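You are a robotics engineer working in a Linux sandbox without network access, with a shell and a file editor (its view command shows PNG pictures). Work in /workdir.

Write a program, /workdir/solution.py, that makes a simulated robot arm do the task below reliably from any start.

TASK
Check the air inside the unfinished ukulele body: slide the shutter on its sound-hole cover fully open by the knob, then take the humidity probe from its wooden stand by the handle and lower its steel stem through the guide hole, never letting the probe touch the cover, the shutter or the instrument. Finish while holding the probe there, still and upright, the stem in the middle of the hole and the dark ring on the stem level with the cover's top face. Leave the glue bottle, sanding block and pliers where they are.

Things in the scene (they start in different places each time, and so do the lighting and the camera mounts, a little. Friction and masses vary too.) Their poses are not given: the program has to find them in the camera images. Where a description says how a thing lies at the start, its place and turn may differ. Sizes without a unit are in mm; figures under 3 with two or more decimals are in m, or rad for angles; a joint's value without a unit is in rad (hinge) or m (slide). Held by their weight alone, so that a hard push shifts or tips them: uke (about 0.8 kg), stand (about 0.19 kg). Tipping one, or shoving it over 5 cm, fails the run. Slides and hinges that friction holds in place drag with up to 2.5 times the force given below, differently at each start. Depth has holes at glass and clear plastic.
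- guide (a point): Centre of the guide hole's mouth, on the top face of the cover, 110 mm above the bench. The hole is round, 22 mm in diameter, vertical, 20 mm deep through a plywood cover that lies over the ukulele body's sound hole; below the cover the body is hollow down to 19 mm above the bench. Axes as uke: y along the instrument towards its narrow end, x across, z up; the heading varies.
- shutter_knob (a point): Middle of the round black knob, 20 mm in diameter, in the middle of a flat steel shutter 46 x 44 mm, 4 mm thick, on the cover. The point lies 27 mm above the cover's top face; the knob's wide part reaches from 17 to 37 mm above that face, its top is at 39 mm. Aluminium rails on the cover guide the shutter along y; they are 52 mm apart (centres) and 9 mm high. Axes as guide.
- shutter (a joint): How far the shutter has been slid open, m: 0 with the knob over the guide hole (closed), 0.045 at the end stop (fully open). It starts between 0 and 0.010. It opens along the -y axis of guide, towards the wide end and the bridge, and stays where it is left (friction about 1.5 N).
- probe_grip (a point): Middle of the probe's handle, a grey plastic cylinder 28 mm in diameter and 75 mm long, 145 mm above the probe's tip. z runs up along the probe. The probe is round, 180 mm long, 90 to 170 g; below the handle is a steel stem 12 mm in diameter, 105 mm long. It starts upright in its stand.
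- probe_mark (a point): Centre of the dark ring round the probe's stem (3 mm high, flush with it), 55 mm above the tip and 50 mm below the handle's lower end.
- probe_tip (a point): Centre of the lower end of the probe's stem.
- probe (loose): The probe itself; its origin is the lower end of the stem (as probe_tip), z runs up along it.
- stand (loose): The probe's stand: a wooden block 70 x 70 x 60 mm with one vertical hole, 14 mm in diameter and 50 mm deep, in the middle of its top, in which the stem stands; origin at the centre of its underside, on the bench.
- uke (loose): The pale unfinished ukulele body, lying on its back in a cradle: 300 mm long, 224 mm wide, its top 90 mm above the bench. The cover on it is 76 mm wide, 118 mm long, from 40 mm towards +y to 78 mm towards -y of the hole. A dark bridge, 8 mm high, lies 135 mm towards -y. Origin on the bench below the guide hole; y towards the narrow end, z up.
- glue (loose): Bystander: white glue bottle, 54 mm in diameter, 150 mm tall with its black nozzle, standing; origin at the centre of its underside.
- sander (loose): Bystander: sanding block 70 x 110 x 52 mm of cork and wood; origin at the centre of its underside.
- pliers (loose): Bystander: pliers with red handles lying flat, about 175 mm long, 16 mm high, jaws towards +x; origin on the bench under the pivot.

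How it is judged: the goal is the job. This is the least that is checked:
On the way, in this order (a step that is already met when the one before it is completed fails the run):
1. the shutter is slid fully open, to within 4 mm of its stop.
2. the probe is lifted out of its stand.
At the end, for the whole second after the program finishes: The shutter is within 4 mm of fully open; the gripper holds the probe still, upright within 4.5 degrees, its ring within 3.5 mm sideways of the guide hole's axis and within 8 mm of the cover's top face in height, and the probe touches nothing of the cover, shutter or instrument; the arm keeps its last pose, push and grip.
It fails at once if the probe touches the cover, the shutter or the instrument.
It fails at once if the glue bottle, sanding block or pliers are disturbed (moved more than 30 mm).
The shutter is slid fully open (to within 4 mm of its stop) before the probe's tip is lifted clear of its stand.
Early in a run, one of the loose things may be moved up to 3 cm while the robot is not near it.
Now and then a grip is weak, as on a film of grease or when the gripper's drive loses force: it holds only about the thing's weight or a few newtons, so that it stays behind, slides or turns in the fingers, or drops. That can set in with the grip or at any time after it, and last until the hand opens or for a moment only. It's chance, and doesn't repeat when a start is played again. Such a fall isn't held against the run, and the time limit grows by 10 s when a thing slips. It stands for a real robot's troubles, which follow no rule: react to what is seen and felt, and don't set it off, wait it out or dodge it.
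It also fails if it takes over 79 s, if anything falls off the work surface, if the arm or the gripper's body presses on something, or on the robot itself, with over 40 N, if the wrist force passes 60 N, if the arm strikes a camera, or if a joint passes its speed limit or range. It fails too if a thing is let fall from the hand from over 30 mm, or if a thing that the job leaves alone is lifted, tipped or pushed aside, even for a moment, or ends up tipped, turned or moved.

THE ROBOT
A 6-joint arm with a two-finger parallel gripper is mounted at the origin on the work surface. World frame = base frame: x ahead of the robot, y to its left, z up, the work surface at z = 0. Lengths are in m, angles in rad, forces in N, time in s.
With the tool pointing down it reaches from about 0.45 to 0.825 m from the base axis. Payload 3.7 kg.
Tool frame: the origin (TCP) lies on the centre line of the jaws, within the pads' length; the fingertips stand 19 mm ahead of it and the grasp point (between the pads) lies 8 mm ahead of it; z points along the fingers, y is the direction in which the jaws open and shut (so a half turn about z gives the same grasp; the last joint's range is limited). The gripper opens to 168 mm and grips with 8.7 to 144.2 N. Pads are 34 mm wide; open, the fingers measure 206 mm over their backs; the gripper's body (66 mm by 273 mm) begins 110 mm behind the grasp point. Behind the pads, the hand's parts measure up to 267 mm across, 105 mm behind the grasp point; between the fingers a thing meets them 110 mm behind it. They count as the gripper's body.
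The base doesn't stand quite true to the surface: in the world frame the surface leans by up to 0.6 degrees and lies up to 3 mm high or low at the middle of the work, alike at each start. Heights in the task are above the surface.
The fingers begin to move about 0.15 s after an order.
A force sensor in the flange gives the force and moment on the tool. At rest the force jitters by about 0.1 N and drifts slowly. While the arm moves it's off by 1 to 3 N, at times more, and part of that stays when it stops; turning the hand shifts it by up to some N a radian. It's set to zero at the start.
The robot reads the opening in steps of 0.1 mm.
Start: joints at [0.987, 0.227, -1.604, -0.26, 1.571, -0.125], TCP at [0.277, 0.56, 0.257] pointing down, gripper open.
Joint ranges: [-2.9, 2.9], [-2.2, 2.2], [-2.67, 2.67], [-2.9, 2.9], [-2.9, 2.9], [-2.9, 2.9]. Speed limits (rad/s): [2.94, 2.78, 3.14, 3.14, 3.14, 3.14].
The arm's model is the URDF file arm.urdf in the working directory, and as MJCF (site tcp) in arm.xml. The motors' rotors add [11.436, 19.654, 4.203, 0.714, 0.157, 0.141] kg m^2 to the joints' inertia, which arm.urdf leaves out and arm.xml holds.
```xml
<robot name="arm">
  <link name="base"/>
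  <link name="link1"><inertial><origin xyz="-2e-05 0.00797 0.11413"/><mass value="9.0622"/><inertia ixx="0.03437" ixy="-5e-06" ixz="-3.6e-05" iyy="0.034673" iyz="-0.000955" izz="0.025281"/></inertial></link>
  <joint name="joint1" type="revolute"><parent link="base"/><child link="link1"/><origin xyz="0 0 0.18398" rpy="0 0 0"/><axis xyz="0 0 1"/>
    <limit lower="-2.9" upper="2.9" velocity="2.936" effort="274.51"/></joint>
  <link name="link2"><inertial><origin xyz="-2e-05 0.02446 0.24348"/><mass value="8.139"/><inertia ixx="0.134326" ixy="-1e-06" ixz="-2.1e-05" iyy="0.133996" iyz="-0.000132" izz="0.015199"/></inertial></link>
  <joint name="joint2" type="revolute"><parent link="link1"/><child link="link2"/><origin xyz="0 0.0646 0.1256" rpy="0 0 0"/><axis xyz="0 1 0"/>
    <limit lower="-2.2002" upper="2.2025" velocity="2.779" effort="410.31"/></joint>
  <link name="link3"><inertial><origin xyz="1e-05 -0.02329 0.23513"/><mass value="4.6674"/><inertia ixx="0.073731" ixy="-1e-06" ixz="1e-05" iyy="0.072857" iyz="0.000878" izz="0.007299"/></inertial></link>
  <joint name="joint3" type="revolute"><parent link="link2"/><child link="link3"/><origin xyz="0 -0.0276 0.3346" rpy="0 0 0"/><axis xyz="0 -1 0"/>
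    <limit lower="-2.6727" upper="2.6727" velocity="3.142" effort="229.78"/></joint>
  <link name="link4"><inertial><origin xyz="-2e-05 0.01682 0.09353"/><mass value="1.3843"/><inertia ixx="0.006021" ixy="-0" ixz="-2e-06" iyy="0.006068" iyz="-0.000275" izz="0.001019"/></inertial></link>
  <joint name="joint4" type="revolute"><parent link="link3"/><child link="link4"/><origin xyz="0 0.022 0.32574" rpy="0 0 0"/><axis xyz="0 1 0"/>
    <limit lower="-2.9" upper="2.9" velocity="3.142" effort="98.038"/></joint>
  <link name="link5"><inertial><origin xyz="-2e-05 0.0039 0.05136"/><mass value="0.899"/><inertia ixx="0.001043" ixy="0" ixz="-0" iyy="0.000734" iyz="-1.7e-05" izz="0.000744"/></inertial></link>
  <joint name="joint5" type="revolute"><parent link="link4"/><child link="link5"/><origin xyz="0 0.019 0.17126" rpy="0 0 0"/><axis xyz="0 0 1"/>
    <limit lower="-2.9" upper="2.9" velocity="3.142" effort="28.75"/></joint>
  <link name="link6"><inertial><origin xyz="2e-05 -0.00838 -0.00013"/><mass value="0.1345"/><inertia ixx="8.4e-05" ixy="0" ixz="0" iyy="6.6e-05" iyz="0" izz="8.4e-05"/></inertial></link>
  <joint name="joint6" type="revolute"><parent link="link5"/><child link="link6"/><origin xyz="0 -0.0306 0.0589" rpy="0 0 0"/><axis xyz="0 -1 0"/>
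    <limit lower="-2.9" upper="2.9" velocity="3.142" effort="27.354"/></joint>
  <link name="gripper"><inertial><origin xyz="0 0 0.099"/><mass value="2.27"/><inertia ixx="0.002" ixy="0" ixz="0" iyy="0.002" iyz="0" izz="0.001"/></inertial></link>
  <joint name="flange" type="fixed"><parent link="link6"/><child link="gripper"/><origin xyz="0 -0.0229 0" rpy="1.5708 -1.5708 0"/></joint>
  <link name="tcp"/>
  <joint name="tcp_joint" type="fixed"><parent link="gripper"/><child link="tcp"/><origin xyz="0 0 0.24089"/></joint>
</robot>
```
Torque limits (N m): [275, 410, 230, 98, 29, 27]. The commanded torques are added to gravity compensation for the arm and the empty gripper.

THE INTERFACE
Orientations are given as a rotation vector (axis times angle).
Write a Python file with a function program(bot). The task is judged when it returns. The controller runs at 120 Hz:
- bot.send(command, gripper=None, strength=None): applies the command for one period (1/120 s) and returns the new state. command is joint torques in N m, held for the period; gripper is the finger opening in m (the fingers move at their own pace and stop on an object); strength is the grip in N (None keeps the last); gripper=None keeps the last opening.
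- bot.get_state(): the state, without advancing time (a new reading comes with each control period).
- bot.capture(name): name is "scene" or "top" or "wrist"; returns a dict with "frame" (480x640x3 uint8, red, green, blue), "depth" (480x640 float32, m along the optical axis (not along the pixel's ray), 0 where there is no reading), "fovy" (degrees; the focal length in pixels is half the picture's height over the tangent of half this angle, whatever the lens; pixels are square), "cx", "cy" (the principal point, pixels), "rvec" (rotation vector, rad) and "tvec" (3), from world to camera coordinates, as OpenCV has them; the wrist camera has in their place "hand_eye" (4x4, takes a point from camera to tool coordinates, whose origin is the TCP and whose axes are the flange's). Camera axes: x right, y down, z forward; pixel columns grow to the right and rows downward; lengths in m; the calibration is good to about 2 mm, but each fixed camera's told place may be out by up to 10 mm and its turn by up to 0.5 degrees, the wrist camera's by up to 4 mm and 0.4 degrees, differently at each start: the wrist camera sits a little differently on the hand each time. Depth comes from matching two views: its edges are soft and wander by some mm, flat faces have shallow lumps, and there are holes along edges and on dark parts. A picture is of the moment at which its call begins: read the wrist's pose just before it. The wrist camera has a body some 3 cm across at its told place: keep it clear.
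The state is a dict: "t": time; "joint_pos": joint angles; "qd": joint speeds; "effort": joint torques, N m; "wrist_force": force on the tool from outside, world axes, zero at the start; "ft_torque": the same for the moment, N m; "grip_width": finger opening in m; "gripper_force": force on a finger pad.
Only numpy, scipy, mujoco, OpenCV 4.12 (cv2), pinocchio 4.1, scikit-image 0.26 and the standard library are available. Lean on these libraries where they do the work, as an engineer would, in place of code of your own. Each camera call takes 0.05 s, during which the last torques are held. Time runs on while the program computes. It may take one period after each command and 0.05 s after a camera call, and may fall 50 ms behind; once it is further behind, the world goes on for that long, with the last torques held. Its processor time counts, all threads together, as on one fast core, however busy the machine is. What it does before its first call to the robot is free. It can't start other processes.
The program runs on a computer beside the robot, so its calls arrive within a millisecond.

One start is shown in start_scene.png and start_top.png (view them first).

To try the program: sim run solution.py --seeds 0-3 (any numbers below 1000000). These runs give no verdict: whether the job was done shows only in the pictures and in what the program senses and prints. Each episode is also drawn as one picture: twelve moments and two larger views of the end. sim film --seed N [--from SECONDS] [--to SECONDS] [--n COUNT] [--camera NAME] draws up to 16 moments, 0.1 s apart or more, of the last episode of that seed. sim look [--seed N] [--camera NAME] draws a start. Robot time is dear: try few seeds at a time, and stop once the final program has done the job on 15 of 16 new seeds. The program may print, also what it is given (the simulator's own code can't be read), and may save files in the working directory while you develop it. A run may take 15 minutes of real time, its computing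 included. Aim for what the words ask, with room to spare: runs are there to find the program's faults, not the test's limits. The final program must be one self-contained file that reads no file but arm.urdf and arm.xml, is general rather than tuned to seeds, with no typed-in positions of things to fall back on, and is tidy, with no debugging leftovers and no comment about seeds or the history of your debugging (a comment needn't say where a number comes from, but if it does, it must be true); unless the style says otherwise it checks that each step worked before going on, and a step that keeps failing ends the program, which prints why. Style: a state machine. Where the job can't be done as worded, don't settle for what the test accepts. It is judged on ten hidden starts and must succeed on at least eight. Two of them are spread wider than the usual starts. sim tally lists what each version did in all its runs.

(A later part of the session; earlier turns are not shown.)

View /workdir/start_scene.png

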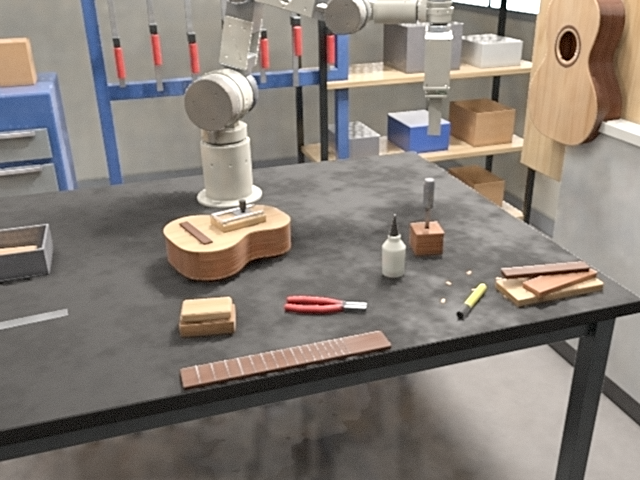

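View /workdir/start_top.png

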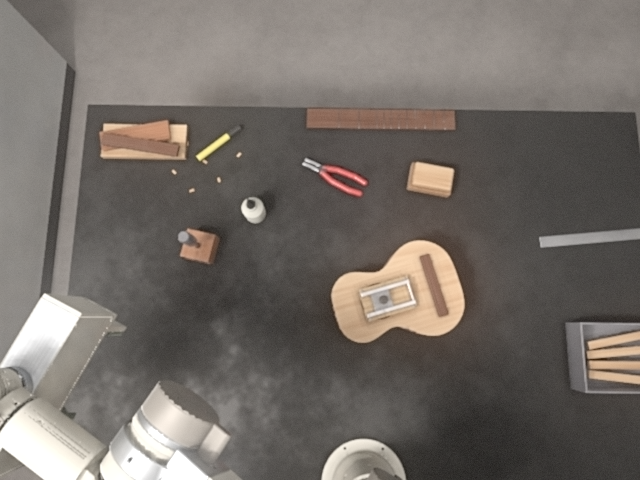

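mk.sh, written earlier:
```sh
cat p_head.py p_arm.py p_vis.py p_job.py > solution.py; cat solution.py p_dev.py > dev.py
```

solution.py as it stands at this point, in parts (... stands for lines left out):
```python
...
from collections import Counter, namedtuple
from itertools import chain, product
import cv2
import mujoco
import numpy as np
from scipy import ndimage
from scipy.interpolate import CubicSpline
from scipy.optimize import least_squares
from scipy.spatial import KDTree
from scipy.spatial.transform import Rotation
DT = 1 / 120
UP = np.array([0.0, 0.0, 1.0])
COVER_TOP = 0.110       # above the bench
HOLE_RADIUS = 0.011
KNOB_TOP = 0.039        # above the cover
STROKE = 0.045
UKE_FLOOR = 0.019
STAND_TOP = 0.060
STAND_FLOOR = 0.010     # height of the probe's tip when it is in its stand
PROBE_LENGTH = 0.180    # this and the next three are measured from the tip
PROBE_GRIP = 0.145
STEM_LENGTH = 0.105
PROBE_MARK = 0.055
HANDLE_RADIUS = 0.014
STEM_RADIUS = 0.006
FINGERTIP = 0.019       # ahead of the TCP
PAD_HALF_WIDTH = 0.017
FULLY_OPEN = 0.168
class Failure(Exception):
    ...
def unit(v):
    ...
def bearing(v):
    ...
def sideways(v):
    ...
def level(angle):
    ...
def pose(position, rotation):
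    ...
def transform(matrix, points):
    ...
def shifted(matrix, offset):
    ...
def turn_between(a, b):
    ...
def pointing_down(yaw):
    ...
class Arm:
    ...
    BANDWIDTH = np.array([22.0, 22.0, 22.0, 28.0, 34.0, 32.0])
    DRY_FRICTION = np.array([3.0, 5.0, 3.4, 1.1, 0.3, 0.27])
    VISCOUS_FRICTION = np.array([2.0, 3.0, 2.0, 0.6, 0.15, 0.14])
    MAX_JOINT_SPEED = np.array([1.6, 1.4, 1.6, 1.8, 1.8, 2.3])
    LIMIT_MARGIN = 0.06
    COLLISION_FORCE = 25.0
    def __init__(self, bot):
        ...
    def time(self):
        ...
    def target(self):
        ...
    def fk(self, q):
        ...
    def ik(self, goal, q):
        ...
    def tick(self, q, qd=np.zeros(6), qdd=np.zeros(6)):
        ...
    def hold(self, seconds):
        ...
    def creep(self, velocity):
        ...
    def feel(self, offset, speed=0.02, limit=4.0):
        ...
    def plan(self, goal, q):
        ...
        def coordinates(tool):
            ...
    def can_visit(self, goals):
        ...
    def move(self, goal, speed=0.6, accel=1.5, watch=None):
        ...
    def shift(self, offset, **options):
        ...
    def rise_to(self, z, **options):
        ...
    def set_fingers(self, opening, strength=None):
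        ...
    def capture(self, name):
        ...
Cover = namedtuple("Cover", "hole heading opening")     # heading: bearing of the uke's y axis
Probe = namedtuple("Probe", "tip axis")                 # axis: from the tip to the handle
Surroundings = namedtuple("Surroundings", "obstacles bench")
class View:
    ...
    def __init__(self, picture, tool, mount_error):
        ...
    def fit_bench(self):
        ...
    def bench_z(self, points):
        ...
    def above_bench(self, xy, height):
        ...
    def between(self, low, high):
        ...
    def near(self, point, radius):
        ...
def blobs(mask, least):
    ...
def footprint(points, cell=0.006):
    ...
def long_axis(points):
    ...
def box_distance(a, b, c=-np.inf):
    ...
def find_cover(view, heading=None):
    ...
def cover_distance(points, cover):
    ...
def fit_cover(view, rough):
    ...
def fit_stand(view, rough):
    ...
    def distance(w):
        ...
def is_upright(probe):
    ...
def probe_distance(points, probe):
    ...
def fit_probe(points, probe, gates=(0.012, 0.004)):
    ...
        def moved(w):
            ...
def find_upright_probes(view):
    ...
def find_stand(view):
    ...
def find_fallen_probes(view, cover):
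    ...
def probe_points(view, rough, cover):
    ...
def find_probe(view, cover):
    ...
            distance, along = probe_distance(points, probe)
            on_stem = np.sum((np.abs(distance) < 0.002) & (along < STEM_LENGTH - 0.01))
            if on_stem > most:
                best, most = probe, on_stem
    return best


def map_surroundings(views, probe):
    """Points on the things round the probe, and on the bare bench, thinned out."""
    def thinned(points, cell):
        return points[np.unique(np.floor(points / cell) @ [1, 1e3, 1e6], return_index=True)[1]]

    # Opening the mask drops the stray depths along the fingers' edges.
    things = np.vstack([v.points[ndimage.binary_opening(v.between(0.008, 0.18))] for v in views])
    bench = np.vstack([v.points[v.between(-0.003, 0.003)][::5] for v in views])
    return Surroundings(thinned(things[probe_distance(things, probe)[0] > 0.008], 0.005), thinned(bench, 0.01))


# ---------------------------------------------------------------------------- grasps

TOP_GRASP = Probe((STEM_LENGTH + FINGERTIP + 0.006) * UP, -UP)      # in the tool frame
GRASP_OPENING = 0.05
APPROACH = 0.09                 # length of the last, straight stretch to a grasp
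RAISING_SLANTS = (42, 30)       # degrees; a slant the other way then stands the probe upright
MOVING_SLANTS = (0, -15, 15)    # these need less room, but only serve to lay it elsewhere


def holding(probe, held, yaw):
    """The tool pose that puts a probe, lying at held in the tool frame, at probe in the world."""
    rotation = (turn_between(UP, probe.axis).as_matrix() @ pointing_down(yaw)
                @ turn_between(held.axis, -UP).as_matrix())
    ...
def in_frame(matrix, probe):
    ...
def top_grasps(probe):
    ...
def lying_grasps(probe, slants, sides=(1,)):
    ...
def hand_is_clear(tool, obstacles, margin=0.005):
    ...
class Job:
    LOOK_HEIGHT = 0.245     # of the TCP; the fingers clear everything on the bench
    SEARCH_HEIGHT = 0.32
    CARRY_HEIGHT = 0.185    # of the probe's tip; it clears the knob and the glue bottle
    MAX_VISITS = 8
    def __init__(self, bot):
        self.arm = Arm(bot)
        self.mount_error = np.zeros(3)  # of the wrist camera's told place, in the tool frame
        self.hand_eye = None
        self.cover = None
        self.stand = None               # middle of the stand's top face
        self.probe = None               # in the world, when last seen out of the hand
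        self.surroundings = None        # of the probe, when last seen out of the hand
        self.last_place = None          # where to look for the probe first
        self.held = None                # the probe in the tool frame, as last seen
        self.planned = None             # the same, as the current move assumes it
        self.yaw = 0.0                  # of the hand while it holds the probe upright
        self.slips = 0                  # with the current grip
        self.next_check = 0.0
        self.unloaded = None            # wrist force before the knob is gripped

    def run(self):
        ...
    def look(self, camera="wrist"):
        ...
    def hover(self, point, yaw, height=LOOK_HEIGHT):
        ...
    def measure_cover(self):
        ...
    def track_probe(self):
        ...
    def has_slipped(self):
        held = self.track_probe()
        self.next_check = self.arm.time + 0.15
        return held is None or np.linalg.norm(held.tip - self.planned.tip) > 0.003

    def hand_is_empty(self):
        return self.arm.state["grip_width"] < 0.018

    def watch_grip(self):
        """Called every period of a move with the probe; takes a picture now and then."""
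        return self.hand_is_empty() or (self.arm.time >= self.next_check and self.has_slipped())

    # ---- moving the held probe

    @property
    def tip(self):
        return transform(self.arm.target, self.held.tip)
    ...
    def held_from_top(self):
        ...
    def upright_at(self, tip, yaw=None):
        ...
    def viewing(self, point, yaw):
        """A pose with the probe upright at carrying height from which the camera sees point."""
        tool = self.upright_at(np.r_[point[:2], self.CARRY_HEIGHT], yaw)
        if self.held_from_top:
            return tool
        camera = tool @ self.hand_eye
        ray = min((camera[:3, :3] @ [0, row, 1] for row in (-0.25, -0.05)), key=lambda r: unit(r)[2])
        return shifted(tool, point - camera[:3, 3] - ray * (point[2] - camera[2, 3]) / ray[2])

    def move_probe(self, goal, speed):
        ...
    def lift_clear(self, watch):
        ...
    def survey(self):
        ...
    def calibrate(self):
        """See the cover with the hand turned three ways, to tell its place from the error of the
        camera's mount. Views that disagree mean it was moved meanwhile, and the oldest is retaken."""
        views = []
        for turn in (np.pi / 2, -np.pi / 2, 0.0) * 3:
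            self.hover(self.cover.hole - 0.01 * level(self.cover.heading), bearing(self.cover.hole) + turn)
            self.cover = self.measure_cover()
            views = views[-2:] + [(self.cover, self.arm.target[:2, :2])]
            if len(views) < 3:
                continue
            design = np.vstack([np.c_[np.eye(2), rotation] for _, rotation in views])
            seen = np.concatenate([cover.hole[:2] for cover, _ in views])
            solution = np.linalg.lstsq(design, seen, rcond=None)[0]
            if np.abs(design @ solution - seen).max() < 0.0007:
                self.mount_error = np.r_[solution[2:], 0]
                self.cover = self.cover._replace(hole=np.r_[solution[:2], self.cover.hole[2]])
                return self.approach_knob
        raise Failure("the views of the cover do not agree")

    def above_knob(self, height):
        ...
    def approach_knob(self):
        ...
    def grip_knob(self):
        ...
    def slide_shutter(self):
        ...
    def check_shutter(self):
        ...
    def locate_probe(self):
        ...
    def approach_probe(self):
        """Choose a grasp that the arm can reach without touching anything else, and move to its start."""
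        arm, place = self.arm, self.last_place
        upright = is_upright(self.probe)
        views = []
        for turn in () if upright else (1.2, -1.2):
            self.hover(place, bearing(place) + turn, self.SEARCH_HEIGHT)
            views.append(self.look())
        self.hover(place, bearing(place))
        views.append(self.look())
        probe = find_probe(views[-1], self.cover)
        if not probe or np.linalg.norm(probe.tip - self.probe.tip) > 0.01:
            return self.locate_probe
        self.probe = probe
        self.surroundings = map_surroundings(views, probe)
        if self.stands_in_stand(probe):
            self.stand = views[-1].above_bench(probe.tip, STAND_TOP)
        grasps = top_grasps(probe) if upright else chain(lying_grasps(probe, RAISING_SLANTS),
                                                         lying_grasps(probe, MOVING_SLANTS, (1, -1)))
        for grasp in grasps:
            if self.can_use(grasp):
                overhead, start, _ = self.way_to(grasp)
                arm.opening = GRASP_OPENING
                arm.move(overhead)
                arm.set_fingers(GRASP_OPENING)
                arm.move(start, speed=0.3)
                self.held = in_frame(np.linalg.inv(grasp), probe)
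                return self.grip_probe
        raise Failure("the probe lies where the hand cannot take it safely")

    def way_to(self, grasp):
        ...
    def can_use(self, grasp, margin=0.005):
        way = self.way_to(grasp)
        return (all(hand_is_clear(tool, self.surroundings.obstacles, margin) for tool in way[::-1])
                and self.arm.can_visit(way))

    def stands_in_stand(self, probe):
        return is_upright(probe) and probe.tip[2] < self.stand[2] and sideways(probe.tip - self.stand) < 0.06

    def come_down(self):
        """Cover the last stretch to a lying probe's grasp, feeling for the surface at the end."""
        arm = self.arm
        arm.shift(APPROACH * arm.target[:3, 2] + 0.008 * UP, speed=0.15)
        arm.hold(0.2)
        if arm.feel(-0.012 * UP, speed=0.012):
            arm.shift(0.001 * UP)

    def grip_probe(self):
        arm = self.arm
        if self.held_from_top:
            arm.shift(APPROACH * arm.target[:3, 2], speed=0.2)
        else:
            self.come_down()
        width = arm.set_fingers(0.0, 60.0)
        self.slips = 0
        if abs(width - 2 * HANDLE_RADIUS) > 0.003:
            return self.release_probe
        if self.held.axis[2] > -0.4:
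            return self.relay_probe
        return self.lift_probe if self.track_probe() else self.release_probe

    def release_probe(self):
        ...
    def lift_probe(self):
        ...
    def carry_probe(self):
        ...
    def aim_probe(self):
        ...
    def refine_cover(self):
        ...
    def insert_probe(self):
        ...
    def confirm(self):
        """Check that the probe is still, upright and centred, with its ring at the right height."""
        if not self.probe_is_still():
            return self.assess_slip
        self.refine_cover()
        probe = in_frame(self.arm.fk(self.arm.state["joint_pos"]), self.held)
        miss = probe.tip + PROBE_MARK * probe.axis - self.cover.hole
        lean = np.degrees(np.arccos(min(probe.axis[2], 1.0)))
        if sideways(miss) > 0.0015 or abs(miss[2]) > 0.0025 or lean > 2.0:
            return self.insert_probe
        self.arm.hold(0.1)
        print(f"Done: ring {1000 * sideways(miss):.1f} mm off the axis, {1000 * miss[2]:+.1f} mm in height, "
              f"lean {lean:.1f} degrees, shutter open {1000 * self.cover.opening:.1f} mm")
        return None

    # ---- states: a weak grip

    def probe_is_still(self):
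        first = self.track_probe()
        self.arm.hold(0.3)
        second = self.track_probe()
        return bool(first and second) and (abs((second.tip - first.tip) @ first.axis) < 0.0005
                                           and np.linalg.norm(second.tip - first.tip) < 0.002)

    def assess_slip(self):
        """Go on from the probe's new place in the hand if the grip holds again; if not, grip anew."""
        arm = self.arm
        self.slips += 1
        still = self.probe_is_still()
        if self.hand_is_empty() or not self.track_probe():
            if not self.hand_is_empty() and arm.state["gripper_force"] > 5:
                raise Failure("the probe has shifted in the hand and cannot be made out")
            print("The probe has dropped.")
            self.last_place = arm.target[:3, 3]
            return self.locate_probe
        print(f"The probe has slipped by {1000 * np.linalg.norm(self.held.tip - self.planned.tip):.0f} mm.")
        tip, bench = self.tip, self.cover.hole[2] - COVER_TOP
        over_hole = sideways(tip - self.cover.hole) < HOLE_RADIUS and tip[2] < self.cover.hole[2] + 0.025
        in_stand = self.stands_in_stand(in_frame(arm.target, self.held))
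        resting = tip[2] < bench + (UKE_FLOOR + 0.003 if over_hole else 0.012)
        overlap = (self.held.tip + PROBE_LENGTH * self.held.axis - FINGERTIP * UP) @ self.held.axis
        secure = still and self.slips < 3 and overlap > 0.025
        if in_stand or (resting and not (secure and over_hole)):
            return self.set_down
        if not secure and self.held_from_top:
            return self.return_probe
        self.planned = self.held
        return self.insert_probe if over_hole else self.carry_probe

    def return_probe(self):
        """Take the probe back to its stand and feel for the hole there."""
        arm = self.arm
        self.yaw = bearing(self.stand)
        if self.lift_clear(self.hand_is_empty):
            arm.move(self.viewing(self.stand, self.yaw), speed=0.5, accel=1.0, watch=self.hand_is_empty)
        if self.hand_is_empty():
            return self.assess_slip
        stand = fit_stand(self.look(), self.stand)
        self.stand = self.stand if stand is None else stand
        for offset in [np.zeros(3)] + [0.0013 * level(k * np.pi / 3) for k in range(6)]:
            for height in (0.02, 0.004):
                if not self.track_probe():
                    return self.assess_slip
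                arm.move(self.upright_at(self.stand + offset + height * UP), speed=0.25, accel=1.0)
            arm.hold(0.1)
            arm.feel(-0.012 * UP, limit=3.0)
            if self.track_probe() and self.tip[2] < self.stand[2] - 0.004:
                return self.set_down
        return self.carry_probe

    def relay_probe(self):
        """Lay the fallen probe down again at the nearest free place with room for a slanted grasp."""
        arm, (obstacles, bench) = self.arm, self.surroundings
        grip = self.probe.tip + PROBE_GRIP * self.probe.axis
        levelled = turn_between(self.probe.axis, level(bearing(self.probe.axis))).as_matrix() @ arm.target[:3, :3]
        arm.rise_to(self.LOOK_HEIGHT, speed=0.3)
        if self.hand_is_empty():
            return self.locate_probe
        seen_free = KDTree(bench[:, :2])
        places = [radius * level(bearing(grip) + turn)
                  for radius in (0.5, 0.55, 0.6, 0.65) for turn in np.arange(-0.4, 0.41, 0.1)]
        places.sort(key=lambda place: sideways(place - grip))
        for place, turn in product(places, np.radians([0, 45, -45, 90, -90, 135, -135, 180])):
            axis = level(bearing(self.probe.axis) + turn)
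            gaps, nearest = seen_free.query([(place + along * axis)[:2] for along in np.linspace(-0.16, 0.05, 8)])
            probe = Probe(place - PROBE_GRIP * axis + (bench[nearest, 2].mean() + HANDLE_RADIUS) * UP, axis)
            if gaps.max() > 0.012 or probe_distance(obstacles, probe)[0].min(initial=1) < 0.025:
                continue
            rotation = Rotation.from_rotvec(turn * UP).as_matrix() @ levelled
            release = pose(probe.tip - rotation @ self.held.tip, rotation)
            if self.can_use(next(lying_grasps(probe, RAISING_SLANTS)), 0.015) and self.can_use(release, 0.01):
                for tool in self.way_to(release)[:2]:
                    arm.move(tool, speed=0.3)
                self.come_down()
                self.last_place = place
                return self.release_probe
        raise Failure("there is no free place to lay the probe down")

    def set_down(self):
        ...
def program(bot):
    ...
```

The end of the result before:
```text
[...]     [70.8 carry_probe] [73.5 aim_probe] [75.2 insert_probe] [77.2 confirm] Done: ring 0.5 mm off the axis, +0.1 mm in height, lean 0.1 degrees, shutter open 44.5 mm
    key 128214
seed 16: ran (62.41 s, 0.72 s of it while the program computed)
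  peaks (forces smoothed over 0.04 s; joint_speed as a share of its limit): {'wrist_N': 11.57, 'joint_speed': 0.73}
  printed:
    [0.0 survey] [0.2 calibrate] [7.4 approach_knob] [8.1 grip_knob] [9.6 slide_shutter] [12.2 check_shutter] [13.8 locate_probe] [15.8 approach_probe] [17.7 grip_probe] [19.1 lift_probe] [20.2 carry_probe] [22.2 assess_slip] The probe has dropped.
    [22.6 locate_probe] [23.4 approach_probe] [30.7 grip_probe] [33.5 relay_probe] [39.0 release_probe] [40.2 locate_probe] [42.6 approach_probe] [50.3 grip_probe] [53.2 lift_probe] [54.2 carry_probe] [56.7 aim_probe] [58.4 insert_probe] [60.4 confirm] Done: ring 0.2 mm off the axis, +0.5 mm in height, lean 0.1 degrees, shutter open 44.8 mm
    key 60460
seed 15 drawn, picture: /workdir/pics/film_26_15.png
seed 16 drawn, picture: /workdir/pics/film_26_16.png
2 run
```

```bash
cd /workdir; python - <<'E'
import solution
from solution import *
import pickle,sys;sys.modules['program']=solution
np.set_printoptions(precision=3,suppress=True,linewidth=200)
o=pickle.load(open('d/r128214.pkl','rb'));L=o['log']
class B:
    def get_state(s):return dict(joint_pos=np.zeros(6),wrist_force=np.zeros(3))
a=Arm(B())
for lo,hi in((53.6,56.4),(68.4,71.2)):
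  for l in L[(L[:,0]>lo)&(L[:,0]<hi)][::10]: print('%.2f'%l[0],a.fk(l[7:13])[:3,3]*1e3,l[13:16],round(l[16]*1e3,2),round(l[17],1))
print(o['caps'][-1][4],o['mount'])
E
sim film --seed 15 --from 54.4 --to 56.6 --n 12 --camera wrist
```

```text
53.61 [ 532.811 -373.188   34.658] [-0.081 -1.14   1.907] 50.04 0.0
53.69 [ 532.786 -373.144   33.644] [ 0.165 -0.998  2.081] 50.04 0.0
53.77 [ 532.759 -373.098   32.623] [ 0.33  -1.489  2.746] 50.04 0.0
53.86 [ 532.731 -373.05    31.592] [ 0.108 -1.041  2.198] 50.04 0.0
53.94 [ 532.708 -372.987   30.566] [-0.472 -0.754  2.296] 50.04 0.0
54.02 [ 532.705 -372.914   29.55 ] [-0.212 -0.927  2.191] 50.04 0.0
54.11 [ 532.729 -372.961   28.584] [-0.293 -1.428  2.729] 50.04 0.0
54.19 [ 532.796 -373.069   27.678] [ 0.119 -1.306  2.63 ] 50.04 0.0
54.27 [ 532.833 -373.101   27.193] [ 0.248 -1.632  3.582] 50.04 0.0
54.36 [ 532.87  -373.126   27.303] [-0.308 -1.017  2.382] 50.04 0.0
54.44 [ 532.892 -373.164   27.386] [-0.491 -0.956  2.592] 44.76 0.0
54.52 [ 532.896 -373.173   27.408] [-0.246 -1.25   2.242] 33.12 0.0
54.61 [ 532.913 -373.175   27.43 ] [ 0.257 -1.19   2.843] 27.12 60.0
54.69 [ 532.912 -373.177   27.43 ] [ 0.099 -1.266  2.778] 27.12 60.0
54.88 [ 532.87  -373.088   27.616] [-0.545 -1.072  0.837] 27.84 4.7
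54.96 [ 532.879 -373.098   30.02 ] [ 0.435 -0.752  0.824] 27.84 4.6
55.09 [ 533.185 -373.604   37.82 ] [-0.538 -0.653  2.341] 27.36 4.5
55.17 [ 533.256 -373.708   40.612] [ 0.034 -0.817  4.697] 26.52 4.6
55.31 [ 533.297 -373.404   40.841] [-0.418 -0.091  0.754] 26.4 4.4
55.39 [ 533.339 -373.461   41.115] [ 0.359 -0.635  3.331] 26.28 4.6
55.48 [ 533.308 -373.411   41.196] [ 0.152 -1.253  3.892] 26.16 4.6
55.56 [ 533.262 -373.328   41.153] [ 0.585 -1.531  4.151] 26.16 4.6
55.79 [ 533.118 -373.092   41.568] [ 0.932 -0.66   2.883] 26.04 4.6
55.88 [ 533.15  -373.124   45.948] [-0.623 -0.867  5.457] 21.6 4.7
55.96 [ 532.986 -373.21    53.359] [ 0.364 -1.198  2.03 ] 5.4 0.0
56.04 [ 532.605 -372.868   59.64 ] [-0.123 -0.758  2.657] 0.96 0.0
56.12 [ 532.499 -372.687   62.881] [ 0.061 -1.158  3.667] 0.48 0.0
56.31 [ 531.848 -371.847   60.418] [ 0.639 -1.005  2.506] 0.48 0.0
56.39 [ 532.512 -372.969   63.49 ] [ 0.187 -1.079  3.039] 0.48 0.0
68.41 [ 532.358 -372.947   33.555] [-0.485 -1.185  2.347] 50.04 0.0
68.49 [ 532.326 -372.897   32.521] [ 0.139 -0.872  2.882] 50.04 0.0
68.58 [ 532.295 -372.845   31.491] [-0.17  -1.08   2.571] 50.04 0.0
68.66 [ 532.265 -372.794   30.463] [ 0.254 -1.41   2.619] 50.04 0.0
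68.74 [ 532.245 -372.726   29.433] [-0.321 -1.055  1.93 ] 50.04 0.0
68.83 [ 532.296 -372.761   28.488] [-0.518 -1.032  2.164] 50.04 0.0
68.91 [ 532.358 -372.868   27.568] [-0.058 -0.609  1.849] 50.04 0.0
68.99 [ 532.406 -372.9     27.204] [ 0.352 -1.342  2.841] 50.04 0.0
69.08 [ 532.434 -372.932   27.309] [ 0.202 -0.89   2.035] 50.04 0.0
69.16 [ 532.456 -372.966   27.397] [ 0.401 -0.889  2.76 ] 43.68 0.0
69.24 [ 532.46  -372.974   27.413] [ 0.118 -0.669  2.558] 31.8 0.0
69.33 [ 532.475 -372.975   27.434] [ 0.653 -1.231  2.388] 27.12 60.0
69.41 [ 532.473 -372.975   27.431] [ 0.541 -1.379  2.258] 27.12 60.0
69.59 [ 532.401 -372.866   27.72 ] [ 0.557 -1.037  0.115] 27.12 60.0
69.67 [ 532.421 -372.901   30.344] [ 0.237 -1.049  0.173] 27.12 60.0
69.81 [ 532.664 -373.315   39.531] [-0.075 -1.453 -0.185] 27.12 60.0
69.89 [ 532.665 -373.314   47.817] [-0.339 -1.197 -0.118] 27.12 60.0
70.03 [ 532.507 -373.035   63.223] [ 0.444 -0.37   0.521] 27.36 33.6
70.11 [ 532.438 -372.929   72.648] [-0.059 -0.471 -0.328] 27.12 60.0
70.24 [ 532.518 -373.068   82.749] [ 0.668 -0.798  1.78 ] 27.12 60.0
70.33 [ 532.397 -372.862   84.061] [-0.003 -0.841  0.841] 27.12 60.0
70.46 [ 532.354 -372.792   83.986] [-0.076 -1.311  0.503] 27.12 60.0
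70.54 [ 532.372 -372.826   84.1  ] [-0.106 -1.317  0.479] 27.12 60.0
70.62 [ 532.394 -372.861   84.208] [ 0.182 -1.086  0.07 ] 27.12 60.0
70.81 [ 532.405 -372.876   84.259] [-0.492 -1.309  0.431] 27.12 60.0
70.94 [ 532.398 -372.872   87.247] [-0.412 -1.491 -1.927] 27.12 60.0
71.08 [ 532.579 -373.177  105.031] [ 0.861 -0.295 -1.696] 27.12 60.0
71.16 [ 532.581 -373.134  123.563] [ 0.229 -1.591 -0.969] 27.12 60.0
Probe(tip=array([0.091, 0.   , 0.11 ]), axis=array([-0.693,  0.002, -0.721])) [-0.    -0.004  0.   ]
picture: /workdir/pics/part_0_15.png
```

```bash
cd /workdir; python - <<'E'
s=open('p_job.py').read()
def rep(a,b):
    global s
    assert a in s,a
    s=s.replace(a,b)
rep('''    def watch_grip(self):
        """Called every period of a move with the probe; takes a picture now and then."""
        return self.hand_is_empty() or (self.arm.time >= self.next_check and self.has_slipped())
''','''    def grip_is_weak(self):
        return self.hand_is_empty() or self.arm.state["gripper_force"] < PROBE_STRENGTH / 2

    def watch_grip(self):
        """Called every period of a move with the probe; takes a picture now and then."""
        return self.grip_is_weak() or (self.arm.time >= self.next_check and self.has_slipped())

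    def grip_holds(self):
        """Whether the probe stays put in a firm grip between two pictures."""
        first = self.track_probe()
        self.arm.hold(0.3)
        second = self.track_probe()
        if not (first and second) or self.grip_is_weak():
            return False
        shift = second.tip - first.tip
        return abs(shift @ first.axis) < 0.0005 and np.linalg.norm(shift) < 0.002
''')
a=s.index('    def probe_is_still');b=s.index('    def return_probe')
s=s[:a]+'''    def assess_slip(self):
        """Go on from the probe's new place in the hand if the grip holds again; if not, grip anew."""
        arm = self.arm
        self.slips += 1
        holds = self.grip_holds()
        if self.hand_is_empty() or not (holds or self.track_probe()):
            if not self.grip_is_weak():
                raise Failure("the probe has shifted in the hand and cannot be made out")
            print("The probe has dropped.")
            self.last_place = arm.target[:3, 3]
            return self.locate_probe
        print(f"The grip gave way; the probe moved {1000 * np.linalg.norm(self.held.tip - self.planned.tip):.0f} mm.")
        self.planned = self.held
        from_hole = self.tip - self.cover.hole
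        at_hole = sideways(from_hole) < HOLE_RADIUS and from_hole[2] < 0.025
        on_uke_floor = at_hole and from_hole[2] < UKE_FLOOR - COVER_TOP + 0.003
        overlap = (self.held.tip + PROBE_LENGTH * self.held.axis - FINGERTIP * UP) @ self.held.axis
        if self.stands_in_stand(in_frame(arm.target, self.held)):
            return self.set_down
        if holds and self.slips <= 3 and overlap > 0.025:
            return self.insert_probe if at_hole else self.carry_probe
        if on_uke_floor:
            return self.set_down
        return self.return_probe if is_upright(self.probe) else self.lay_back

'''+s[b:]
rep("if not self.probe_is_still():","if not self.grip_holds():")
rep('''GRASP_OPENING = 0.05
''','''GRASP_OPENING = 0.05
KNOB_STRENGTH = 15.0
PROBE_STRENGTH = 60.0
''')
s=s.replace(", 15.0)",", KNOB_STRENGTH)").replace("0.0, 60.0)","0.0, PROBE_STRENGTH)")
rep('''    def come_down(self):
        """Cover the last stretch to a lying probe's grasp, feeling for the surface at the end."""
        arm = self.arm
        arm.shift(APPROACH * arm.target[:3, 2] + 0.008 * UP, speed=0.15)
''','''    def come_down(self, grasp):
        """Cover the last stretch to a lying probe's grasp, feeling for the surface at the end."""
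        arm = self.arm
        arm.move(shifted(grasp, 0.008 * UP), speed=0.15)
''')
rep('''        if self.held_from_top:
            arm.shift(APPROACH * arm.target[:3, 2], speed=0.2)
        else:
            self.come_down()
''','''        if is_upright(self.probe):
            arm.move(self.grasp, speed=0.2)
        else:
            self.come_down(self.grasp)
''')
rep("        if abs(width - 2 * HANDLE_RADIUS) > 0.003:","        if abs(width - 2 * HANDLE_RADIUS) > 0.003 or self.grip_is_weak():")
rep("                self.held = in_frame(np.linalg.inv(grasp), probe)\n","                self.grasp, self.held = grasp, in_frame(np.linalg.inv(grasp), probe)\n")
rep("                self.come_down()\n","                self.come_down(release)\n")
rep('''        self.held = None    ''','''        self.grasp = None               # the tool pose in which the probe was taken
        self.held = None    ''')
rep('''    def relay_probe(self):''','''    def lay_back(self):
        """Lay a probe that was picked up lying back where it was."""
        arm, place = self.arm, self.grasp[:3, 3]
        if sideways(arm.target[:3, 3] - place) > 0.02:
            self.lift_clear(None)
            arm.move(shifted(self.grasp, (self.LOOK_HEIGHT - place[2]) * UP), speed=0.4, accel=1.0)
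        self.come_down(self.grasp)
        return self.release_probe

    def relay_probe(self):''')
rep('''        views = []
        for turn in () if upright else (1.2, -1.2):
            self.hover(place, bearing(place) + turn, self.SEARCH_HEIGHT)
            views.append(self.look())
''','''        views = []
        if not upright and self.surroundings is None:
            for turn in (1.2, -1.2):    # the hand hides different things in each of these views
                self.hover(place, bearing(place) + turn, self.SEARCH_HEIGHT)
                views.append(self.look())
''')
rep("self.surroundings = map_surroundings(views, probe)","self.surroundings = map_surroundings(views, probe, self.surroundings)")
rep('''            self.last_place = arm.target[:3, 3]
            return self.locate_probe
''','''            self.last_place, self.surroundings = arm.target[:3, 3], None
            return self.locate_probe
''')
rep('''        if self.hand_is_empty():
            return self.locate_probe
        seen_free''','''        if self.hand_is_empty():
            return self.locate_probe
        seen_free''')
open('p_job.py','w').write(s)
s=open('p_vis.py').read()
rep('''def map_surroundings(views, probe):
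    """Points on the things round the probe, and on the bare bench, thinned out."""''','''def map_surroundings(views, probe, known):
    """Points on the things round the probe and on the bare bench, added to those known, thinned out."""''')
rep('''    return Surroundings(thinned(''','''    if known:
        things, bench = np.vstack([things, known.obstacles]), np.vstack([bench, known.bench])
    return Surroundings(thinned(''')
open('p_vis.py','w').write(s)
E
sh mk.sh; awk 'length>120{print FILENAME": "FNR}' solution.py; sed -n '/^# -* grasps/,$p' solution.py
```

```text
# ---------------------------------------------------------------------------- grasps

TOP_GRASP = Probe((STEM_LENGTH + FINGERTIP + 0.006) * UP, -UP)      # in the tool frame
GRASP_OPENING = 0.05
KNOB_STRENGTH = 15.0
PROBE_STRENGTH = 60.0
APPROACH = 0.09                 # length of the last, straight stretch to a grasp
RAISING_SLANTS = (42, 30)       # degrees; a slant the other way then stands the probe upright
MOVING_SLANTS = (0, -15, 15)    # these need less room, but only serve to lay it elsewhere


def holding(probe, held, yaw):
    """The tool pose that puts a probe, lying at held in the tool frame, at probe in the world."""
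    rotation = (turn_between(UP, probe.axis).as_matrix() @ pointing_down(yaw)
                @ turn_between(held.axis, -UP).as_matrix())
    return pose(probe.tip - rotation @ held.tip, rotation)


def in_frame(matrix, probe):
    return Probe(transform(matrix, probe.tip), matrix[:3, :3] @ probe.axis)


def top_grasps(probe):
    """Tool poses for taking the upright probe, best first."""
    for degrees in (0, 30, -30, 60, -60, 90, -90):
        yield holding(probe, TOP_GRASP, bearing(probe.tip) + np.radians(degrees))


def lying_grasps(probe, slants, sides=(1,)):
    """Tool poses for taking the lying probe by its handle, the fingers slanted towards its tip.
    On side 1 the camera looks along the stem; side -1 is the same grasp after a half turn."""
    towards_tip = level(bearing(-probe.axis))
    for slant, along, side in product(np.radians(slants), (0.142, 0.124), sides):
        y, z = side * np.cross(towards_tip, UP), np.sin(slant) * towards_tip - np.cos(slant) * UP
        lowest_corner = FINGERTIP * np.cos(slant) + PAD_HALF_WIDTH * abs(np.sin(slant))
        position = probe.tip + along * probe.axis + (lowest_corner - 0.012) * UP
        yield pose(position, np.column_stack([np.cross(y, z), y, z]))


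def hand_is_clear(tool, obstacles, margin=0.005):
    """Whether fingers, body and camera can come to this pose, along the fingers, without meeting a point."""
    x, y, z = transform(np.linalg.inv(shifted(tool, 0.004 * UP)), obstacles).T
    x_size, y_size = np.abs(x) - margin, np.abs(y) - margin
    fingers = (x_size < PAD_HALF_WIDTH) & (y_size < GRASP_OPENING / 2 + 0.02) & (z < FINGERTIP)
    body = (x_size < 0.035) & (y_size < 0.138) & (z < -0.095 + margin)
    camera = (np.abs(x - 0.1) < 0.03 + margin) & (y_size < 0.055) & (z < -0.17)
    return np.sum(fingers | body | camera) < 3


# --------------------------------------------------------------------- state machine

class Job:
    LOOK_HEIGHT = 0.245     # of the TCP; the fingers clear everything on the bench
    SEARCH_HEIGHT = 0.32
    CARRY_HEIGHT = 0.185    # of the probe's tip; it clears the knob and the glue bottle
    MAX_VISITS = 8

    def __init__(self, bot):
        self.arm = Arm(bot)
        self.mount_error = np.zeros(3)  # of the wrist camera's told place, in the tool frame
        self.hand_eye = None
        self.cover = None
        self.stand = None               # middle of the stand's top face
        self.probe = None               # in the world, when last seen out of the hand
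        self.surroundings = None        # of the probe, when last seen out of the hand
        self.last_place = None          # where to look for the probe first
        self.grasp = None               # the tool pose in which the probe was taken
        self.held = None                # the probe in the tool frame, as last seen
        self.planned = None             # the same, as the current move assumes it
        self.yaw = 0.0                  # of the hand while it holds the probe upright
        self.slips = 0                  # with the current grip
        self.next_check = 0.0
        self.unloaded = None            # wrist force before the knob is gripped

    def run(self):
        state, visits = self.survey, Counter()
        while state is not None:
            name = state.__name__
            visits[name] += 1
            if visits[name] > self.MAX_VISITS:
                raise Failure(f"step '{name}' keeps failing")
            print(f"{self.arm.time:5.1f} s  {name}")
            state = state()

    # ---- looking

    def look(self, camera="wrist"):
        self.arm.hold(0.15)
        picture, tool = self.arm.capture(camera)
        view = View(picture, tool, self.mount_error)
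        if camera == "wrist":
            self.hand_eye = picture["hand_eye"]
        view.fit_bench()
        return view

    def hover(self, point, yaw, height=LOOK_HEIGHT):
        """Move the empty hand over a point, pointing down, keeping within easy reach."""
        position = np.clip(sideways(point), 0.42, 0.78) * level(bearing(point)) + height * UP
        self.arm.rise_to(self.LOOK_HEIGHT - 0.02)
        self.arm.move(pose(position, pointing_down(yaw)))

    def measure_cover(self):
        """The cover, found afresh in a view of the whole of it."""
        for _ in range(3):
            view = self.look()
            cover = fit_cover(view, find_cover(view, self.cover.heading) or self.cover)
            if cover:
                return cover
        raise Failure("the cover cannot be made out in the wrist camera")

    def track_probe(self):
        """Measure how the probe lies in the hand, update held and return it; None if not seen."""
        picture, tool = self.arm.capture("wrist")
        view = View(picture, np.eye(4), self.mount_error)
        points = view.points[view.valid & (np.abs(view.points[..., 1]) < 0.011)]
        points = points[(points[:, 2] > -0.085) & (points[:, 2] < 0.22)]
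        world = transform(tool, points)
        support = self.stand[2] - STAND_TOP + 0.006
        in_stand = (np.hypot(*(world - self.stand)[:, :2].T) < 0.055) & (world[:, 2] < self.stand[2] + 0.006)
        points = points[(world[:, 2] > support) & ~in_stand & (cover_distance(world, self.cover) > 0.004)]
        for angle in (0, 0.2, -0.2, 0.45, -0.45, 0.8, -0.8):
            rough = in_frame(pose(0, Rotation.from_rotvec([0, angle, 0]).as_matrix()), self.held)
            distance, along = probe_distance(points, rough)
            if np.sum(distance < 0.012) < 100:
                continue
            slide = np.percentile(along[distance < 0.012], 98) - PROBE_LENGTH
            rough = Probe(rough.tip + slide * rough.axis, rough.axis)
            held = fit_probe(points, rough, (0.008,))
            if held and np.linalg.norm(held.tip - rough.tip) > 0.003:
                held = fit_probe(points, held)
            if held:
                self.held = held
                return held
        return None

    def has_slipped(self):
        held = self.track_probe()
        self.next_check = self.arm.time + 0.15
        return held is None or np.linalg.norm(held.tip - self.planned.tip) > 0.003

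    def hand_is_empty(self):
        return self.arm.state["grip_width"] < 0.018

    def grip_is_weak(self):
        return self.hand_is_empty() or self.arm.state["gripper_force"] < PROBE_STRENGTH / 2

    def watch_grip(self):
        """Called every period of a move with the probe; takes a picture now and then."""
        return self.grip_is_weak() or (self.arm.time >= self.next_check and self.has_slipped())

    def grip_holds(self):
        """Whether the probe stays put in a firm grip between two pictures."""
        first = self.track_probe()
        self.arm.hold(0.3)
        second = self.track_probe()
        if not (first and second) or self.grip_is_weak():
            return False
        shift = second.tip - first.tip
        return abs(shift @ first.axis) < 0.0005 and np.linalg.norm(shift) < 0.002

    # ---- moving the held probe

    @property
    def tip(self):
        return transform(self.arm.target, self.held.tip)

    @property
    def held_from_top(self):
        return self.held.axis[2] < -0.95

    def upright_at(self, tip, yaw=None):
        return holding(Probe(tip, UP), self.held, self.yaw if yaw is None else yaw)

    def viewing(self, point, yaw):
        """A pose with the probe upright at carrying height from which the camera sees point."""
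        tool = self.upright_at(np.r_[point[:2], self.CARRY_HEIGHT], yaw)
        if self.held_from_top:
            return tool
        camera = tool @ self.hand_eye
        ray = min((camera[:3, :3] @ [0, row, 1] for row in (-0.25, -0.05)), key=lambda r: unit(r)[2])
        return shifted(tool, point - camera[:3, 3] - ray * (point[2] - camera[2, 3]) / ray[2])

    def move_probe(self, goal, speed):
        """Move while watching the grip. Returns False, with the arm stopped, if the probe slips."""
        self.planned = self.held
        return self.arm.move(goal, speed=speed, accel=1.0, watch=self.watch_grip)

    def lift_clear(self, watch):
        """Raise the probe straight up to carrying height; higher if its tip has yet to swing down."""
        self.planned = self.held
        probe = in_frame(self.arm.target, self.held)
        rise = self.CARRY_HEIGHT - probe.tip[2] + (0.0 if is_upright(probe) else 0.035)
        return self.arm.rise_to(self.arm.target[2, 3] + rise, speed=0.3, accel=1.0, watch=watch)

    # ---- states: the shutter

    def survey(self):
        """Find the cover and the stand roughly with the fixed cameras."""
        for camera in ("top", "scene"):
            view = self.look(camera)
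            self.cover = self.cover or find_cover(view)
            self.stand = find_stand(view) if self.stand is None else self.stand
            if self.cover and self.stand is not None:
                self.last_place = self.stand
                return self.calibrate
        return self.survey

    def calibrate(self):
        """See the cover with the hand turned three ways, to tell its place from the error of the
        camera's mount. Views that disagree mean it was moved meanwhile, and the oldest is retaken."""
        views = []
        for turn in (np.pi / 2, -np.pi / 2, 0.0) * 3:
            self.hover(self.cover.hole - 0.01 * level(self.cover.heading), bearing(self.cover.hole) + turn)
            self.cover = self.measure_cover()
            views = views[-2:] + [(self.cover, self.arm.target[:2, :2])]
            if len(views) < 3:
                continue
            design = np.vstack([np.c_[np.eye(2), rotation] for _, rotation in views])
            seen = np.concatenate([cover.hole[:2] for cover, _ in views])
            solution = np.linalg.lstsq(design, seen, rcond=None)[0]
            if np.abs(design @ solution - seen).max() < 0.0007:
                self.mount_error = np.r_[solution[2:], 0]
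                self.cover = self.cover._replace(hole=np.r_[solution[:2], self.cover.hole[2]])
                return self.approach_knob
        raise Failure("the views of the cover do not agree")

    def above_knob(self, height):
        """The tool pose with the fingertips this high above the cover and the jaws along the slide."""
        cover = self.cover
        yaw = cover.heading - np.pi / 2
        yaw += np.pi * (np.cos(yaw - bearing(cover.hole)) < 0)
        return pose(cover.hole - cover.opening * level(cover.heading) + (height + FINGERTIP) * UP,
                    pointing_down(yaw))

    def approach_knob(self):
        """Come close above the knob and check that it is still where it was seen."""
        self.arm.opening = 0.11
        self.arm.move(self.above_knob(KNOB_TOP + 0.035))
        before, self.cover = self.cover, self.measure_cover()
        return self.grip_knob if sideways(self.cover.hole - before.hole) < 0.005 else self.approach_knob

    def grip_knob(self):
        arm = self.arm
        arm.opening = GRASP_OPENING
        arm.move(self.above_knob(0.018), speed=0.12)
        arm.set_fingers(GRASP_OPENING)
        self.unloaded = arm.force.copy()
        width = arm.set_fingers(0.0, KNOB_STRENGTH)
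        return self.slide_shutter if abs(width - 0.020) < 0.004 else self.check_shutter

    def slide_shutter(self):
        """Slide until the stop is felt, yielding to forces across the slide. The pace drops near
        the stop, and the stroke ends just past it in case the instrument gives way instead."""
        arm, direction = self.arm, -level(self.cover.heading)
        stop = arm.target[:3, 3] + (STROKE - self.cover.opening) * direction
        speed, drag = 0.0, []
        while True:
            to_go = (stop - arm.target[:3, 3]) @ direction
            force = arm.force - self.unloaded
            resistance = -force @ direction
            if to_go > 0.004:
                drag.append(resistance)
                limit = 14.0
            else:
                limit = 3.5 + (np.median(drag) if drag else 4.0)
            if resistance > limit or to_go < -0.003:
                return self.check_shutter
            speed = min(speed + 0.1 * DT, np.clip(3 * (to_go - 0.001), 0.004, 0.03))
            arm.creep(speed * direction + 0.0003 * np.clip(force + resistance * direction, -10, 10))

    def check_shutter(self):
        """Let go of the knob and measure how far the shutter is open."""
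        arm = self.arm
        arm.set_fingers(GRASP_OPENING, KNOB_STRENGTH)
        arm.shift(0.035 * UP)
        arm.opening = 0.14
        arm.move(pose(np.r_[self.cover.hole[:2], self.LOOK_HEIGHT - 0.02], arm.target[:3, :3]))
        self.cover = self.measure_cover()
        return self.locate_probe if self.cover.opening > STROKE - 0.002 else self.approach_knob

    # ---- states: taking the probe

    def locate_probe(self):
        """Look for the probe where it was last, then along the rest of the arm's reach."""
        self.arm.rise_to(self.LOOK_HEIGHT - 0.02)
        self.arm.opening = FULLY_OPEN
        place, angle = self.last_place, bearing(self.last_place)
        lookouts = [(place, self.LOOK_HEIGHT), (place, self.SEARCH_HEIGHT)]
        lookouts += [(radius * level(angle + turn), self.SEARCH_HEIGHT)
                     for radius, turn in ((0.72, 0.3), (0.72, -0.3), (0.45, -0.45), (0.45, 0.45))]
        for point, height in lookouts:
            self.hover(point, bearing(point), height)
            self.probe = find_probe(self.look(), self.cover)
            if self.probe:
                self.last_place = self.probe.tip + PROBE_LENGTH / 2 * self.probe.axis
                return self.approach_probe
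        raise Failure("the probe is nowhere to be seen")

    def approach_probe(self):
        """Choose a grasp that the arm can reach without touching anything else, and move to its start."""
        arm, place = self.arm, self.last_place
        upright = is_upright(self.probe)
        views = []
        if not upright and self.surroundings is None:
            for turn in (1.2, -1.2):    # the hand hides different things in each of these views
                self.hover(place, bearing(place) + turn, self.SEARCH_HEIGHT)
                views.append(self.look())
        self.hover(place, bearing(place))
        views.append(self.look())
        probe = find_probe(views[-1], self.cover)
        if not probe or np.linalg.norm(probe.tip - self.probe.tip) > 0.01:
            return self.locate_probe
        self.probe = probe
        self.surroundings = map_surroundings(views, probe, self.surroundings)
        if self.stands_in_stand(probe):
            self.stand = views[-1].above_bench(probe.tip, STAND_TOP)
        grasps = top_grasps(probe) if upright else chain(lying_grasps(probe, RAISING_SLANTS),
                                                         lying_grasps(probe, MOVING_SLANTS, (1, -1)))
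        for grasp in grasps:
            if self.can_use(grasp):
                overhead, start, _ = self.way_to(grasp)
                arm.opening = GRASP_OPENING
                arm.move(overhead)
                arm.set_fingers(GRASP_OPENING)
                arm.move(start, speed=0.3)
                self.grasp, self.held = grasp, in_frame(np.linalg.inv(grasp), probe)
                return self.grip_probe
        raise Failure("the probe lies where the hand cannot take it safely")

    def way_to(self, grasp):
        start = shifted(grasp, -APPROACH * grasp[:3, 2])
        return shifted(start, max(0.0, self.LOOK_HEIGHT - 0.025 - start[2, 3]) * UP), start, grasp

    def can_use(self, grasp, margin=0.005):
        way = self.way_to(grasp)
        return (all(hand_is_clear(tool, self.surroundings.obstacles, margin) for tool in way[::-1])
                and self.arm.can_visit(way))

    def stands_in_stand(self, probe):
        return is_upright(probe) and probe.tip[2] < self.stand[2] and sideways(probe.tip - self.stand) < 0.06

    def come_down(self, grasp):
        """Cover the last stretch to a lying probe's grasp, feeling for the surface at the end."""
        arm = self.arm
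        arm.move(shifted(grasp, 0.008 * UP), speed=0.15)
        arm.hold(0.2)
        if arm.feel(-0.012 * UP, speed=0.012):
            arm.shift(0.001 * UP)

    def grip_probe(self):
        arm = self.arm
        if is_upright(self.probe):
            arm.move(self.grasp, speed=0.2)
        else:
            self.come_down(self.grasp)
        width = arm.set_fingers(0.0, PROBE_STRENGTH)
        self.slips = 0
        if abs(width - 2 * HANDLE_RADIUS) > 0.003 or self.grip_is_weak():
            return self.release_probe
        if self.held.axis[2] > -0.4:
            return self.relay_probe
        return self.lift_probe if self.track_probe() else self.release_probe

    def release_probe(self):
        self.arm.set_fingers(GRASP_OPENING)
        self.arm.shift(-0.06 * self.arm.target[:3, 2], speed=0.2)
        return self.locate_probe

    def lift_probe(self):
        """Draw the probe out along its axis, or off the surface it lies on."""
        direction = self.probe.axis if is_upright(self.probe) else UP
        lifted = self.move_probe(shifted(self.arm.target, 0.065 * direction), speed=0.12)
        return self.carry_probe if lifted else self.assess_slip

    # ---- states: the guide hole

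    def carry_probe(self):
        """Bring the probe upright over the cover. A slanted hand leans across the arm, not along it."""
        if not self.lift_clear(self.watch_grip):
            return self.assess_slip
        hole = self.cover.hole
        for degrees in (0, 30, -30) if self.held_from_top else (90, -90, 65, -65, 115, -115):
            yaw = bearing(hole) + np.radians(degrees)
            lookout = self.viewing(hole, yaw)
            if self.arm.can_visit([lookout, self.upright_at(hole - PROBE_MARK * UP, yaw)]):
                self.yaw = yaw
                return self.aim_probe if self.move_probe(lookout, speed=0.5) else self.assess_slip
        raise Failure("the arm cannot hold the probe upright at the guide hole")

    def aim_probe(self):
        """Measure hole and probe with the same camera, so that its errors cancel, and come down to the hole."""
        self.cover = self.measure_cover()
        if self.cover.opening < STROKE - 0.004:
            raise Failure("the shutter is no longer fully open")
        if self.has_slipped():
            return self.assess_slip
        if not self.held_from_top and not self.move_probe(
                self.upright_at(np.r_[self.cover.hole[:2], self.CARRY_HEIGHT]), speed=0.3):
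            return self.assess_slip
        lowered = self.move_probe(self.upright_at(self.cover.hole + 0.02 * UP), speed=0.15)
        return self.insert_probe if lowered else self.assess_slip

    def refine_cover(self):
        """Update the cover from close by, where the hand hides much of it: small changes only."""
        cover = fit_cover(self.look(), self.cover)
        if cover and sideways(cover.hole - self.cover.hole) < 0.0025:
            self.cover = cover

    def insert_probe(self):
        """Centre the stem on the hole's axis, then lower it until the ring is level with the cover."""
        self.refine_cover()
        if self.has_slipped():
            return self.assess_slip
        hole = self.cover.hole
        for tip in (np.r_[hole[:2], self.tip[2]], hole - PROBE_MARK * UP):
            if not self.move_probe(self.upright_at(tip), speed=0.1):
                return self.assess_slip
        return self.confirm

    def confirm(self):
        """Check that the probe is still, upright and centred, with its ring at the right height."""
        if not self.grip_holds():
            return self.assess_slip
        self.refine_cover()
        probe = in_frame(self.arm.fk(self.arm.state["joint_pos"]), self.held)
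        miss = probe.tip + PROBE_MARK * probe.axis - self.cover.hole
        lean = np.degrees(np.arccos(min(probe.axis[2], 1.0)))
        if sideways(miss) > 0.0015 or abs(miss[2]) > 0.0025 or lean > 2.0:
            return self.insert_probe
        self.arm.hold(0.1)
        print(f"Done: ring {1000 * sideways(miss):.1f} mm off the axis, {1000 * miss[2]:+.1f} mm in height, "
              f"lean {lean:.1f} degrees, shutter open {1000 * self.cover.opening:.1f} mm")
        return None

    # ---- states: a weak grip

    def assess_slip(self):
        """Go on from the probe's new place in the hand if the grip holds again; if not, grip anew."""
        arm = self.arm
        self.slips += 1
        holds = self.grip_holds()
        if self.hand_is_empty() or not (holds or self.track_probe()):
            if not self.grip_is_weak():
                raise Failure("the probe has shifted in the hand and cannot be made out")
            print("The probe has dropped.")
            self.last_place, self.surroundings = arm.target[:3, 3], None
            return self.locate_probe
        print(f"The grip gave way; the probe moved {1000 * np.linalg.norm(self.held.tip - self.planned.tip):.0f} mm.")
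        self.planned = self.held
        from_hole = self.tip - self.cover.hole
        at_hole = sideways(from_hole) < HOLE_RADIUS and from_hole[2] < 0.025
        on_uke_floor = at_hole and from_hole[2] < UKE_FLOOR - COVER_TOP + 0.003
        overlap = (self.held.tip + PROBE_LENGTH * self.held.axis - FINGERTIP * UP) @ self.held.axis
        if self.stands_in_stand(in_frame(arm.target, self.held)):
            return self.set_down
        if holds and self.slips <= 3 and overlap > 0.025:
            return self.insert_probe if at_hole else self.carry_probe
        if on_uke_floor:
            return self.set_down
        return self.return_probe if is_upright(self.probe) else self.lay_back

    def return_probe(self):
        """Take the probe back to its stand and feel for the hole there."""
        arm = self.arm
        self.yaw = bearing(self.stand)
        if self.lift_clear(self.hand_is_empty):
            arm.move(self.viewing(self.stand, self.yaw), speed=0.5, accel=1.0, watch=self.hand_is_empty)
        if self.hand_is_empty():
            return self.assess_slip
        stand = fit_stand(self.look(), self.stand)
        self.stand = self.stand if stand is None else stand
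        for offset in [np.zeros(3)] + [0.0013 * level(k * np.pi / 3) for k in range(6)]:
            for height in (0.02, 0.004):
                if not self.track_probe():
                    return self.assess_slip
                arm.move(self.upright_at(self.stand + offset + height * UP), speed=0.25, accel=1.0)
            arm.hold(0.1)
            arm.feel(-0.012 * UP, limit=3.0)
            if self.track_probe() and self.tip[2] < self.stand[2] - 0.004:
                return self.set_down
        return self.carry_probe

    def lay_back(self):
        """Lay a probe that was picked up lying back where it was."""
        arm, place = self.arm, self.grasp[:3, 3]
        if sideways(arm.target[:3, 3] - place) > 0.02:
            self.lift_clear(None)
            arm.move(shifted(self.grasp, (self.LOOK_HEIGHT - place[2]) * UP), speed=0.4, accel=1.0)
        self.come_down(self.grasp)
        return self.release_probe

    def relay_probe(self):
        """Lay the fallen probe down again at the nearest free place with room for a slanted grasp."""
        arm, (obstacles, bench) = self.arm, self.surroundings
        grip = self.probe.tip + PROBE_GRIP * self.probe.axis
        levelled = turn_between(self.probe.axis, level(bearing(self.probe.axis))).as_matrix() @ arm.target[:3, :3]
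        arm.rise_to(self.LOOK_HEIGHT, speed=0.3)
        if self.hand_is_empty():
            return self.locate_probe
        seen_free = KDTree(bench[:, :2])
        places = [radius * level(bearing(grip) + turn)
                  for radius in (0.5, 0.55, 0.6, 0.65) for turn in np.arange(-0.4, 0.41, 0.1)]
        places.sort(key=lambda place: sideways(place - grip))
        for place, turn in product(places, np.radians([0, 45, -45, 90, -90, 135, -135, 180])):
            axis = level(bearing(self.probe.axis) + turn)
            gaps, nearest = seen_free.query([(place + along * axis)[:2] for along in np.linspace(-0.16, 0.05, 8)])
            probe = Probe(place - PROBE_GRIP * axis + (bench[nearest, 2].mean() + HANDLE_RADIUS) * UP, axis)
            if gaps.max() > 0.012 or probe_distance(obstacles, probe)[0].min(initial=1) < 0.025:
                continue
            rotation = Rotation.from_rotvec(turn * UP).as_matrix() @ levelled
            release = pose(probe.tip - rotation @ self.held.tip, rotation)
            if self.can_use(next(lying_grasps(probe, RAISING_SLANTS)), 0.015) and self.can_use(release, 0.01):
                for tool in self.way_to(release)[:2]:
                    arm.move(tool, speed=0.3)
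                self.come_down(release)
                self.last_place = place
                return self.release_probe
        raise Failure("there is no free place to lay the probe down")

    def set_down(self):
        """Lower the probe until it rests on what is below it, ready to be let go."""
        drop = self.tip[2] - (self.stand[2] - STAND_TOP + STAND_FLOOR)
        if self.stands_in_stand(in_frame(self.arm.target, self.held)) and drop > 0.002:
            self.arm.feel(-drop * UP, speed=0.03, limit=6.0)
        self.last_place = self.arm.target[:3, 3]
        return self.release_probe


def program(bot):
    try:
        Job(bot).run()
    except Failure as failure:
        print(f"Stopped: {failure}")
```

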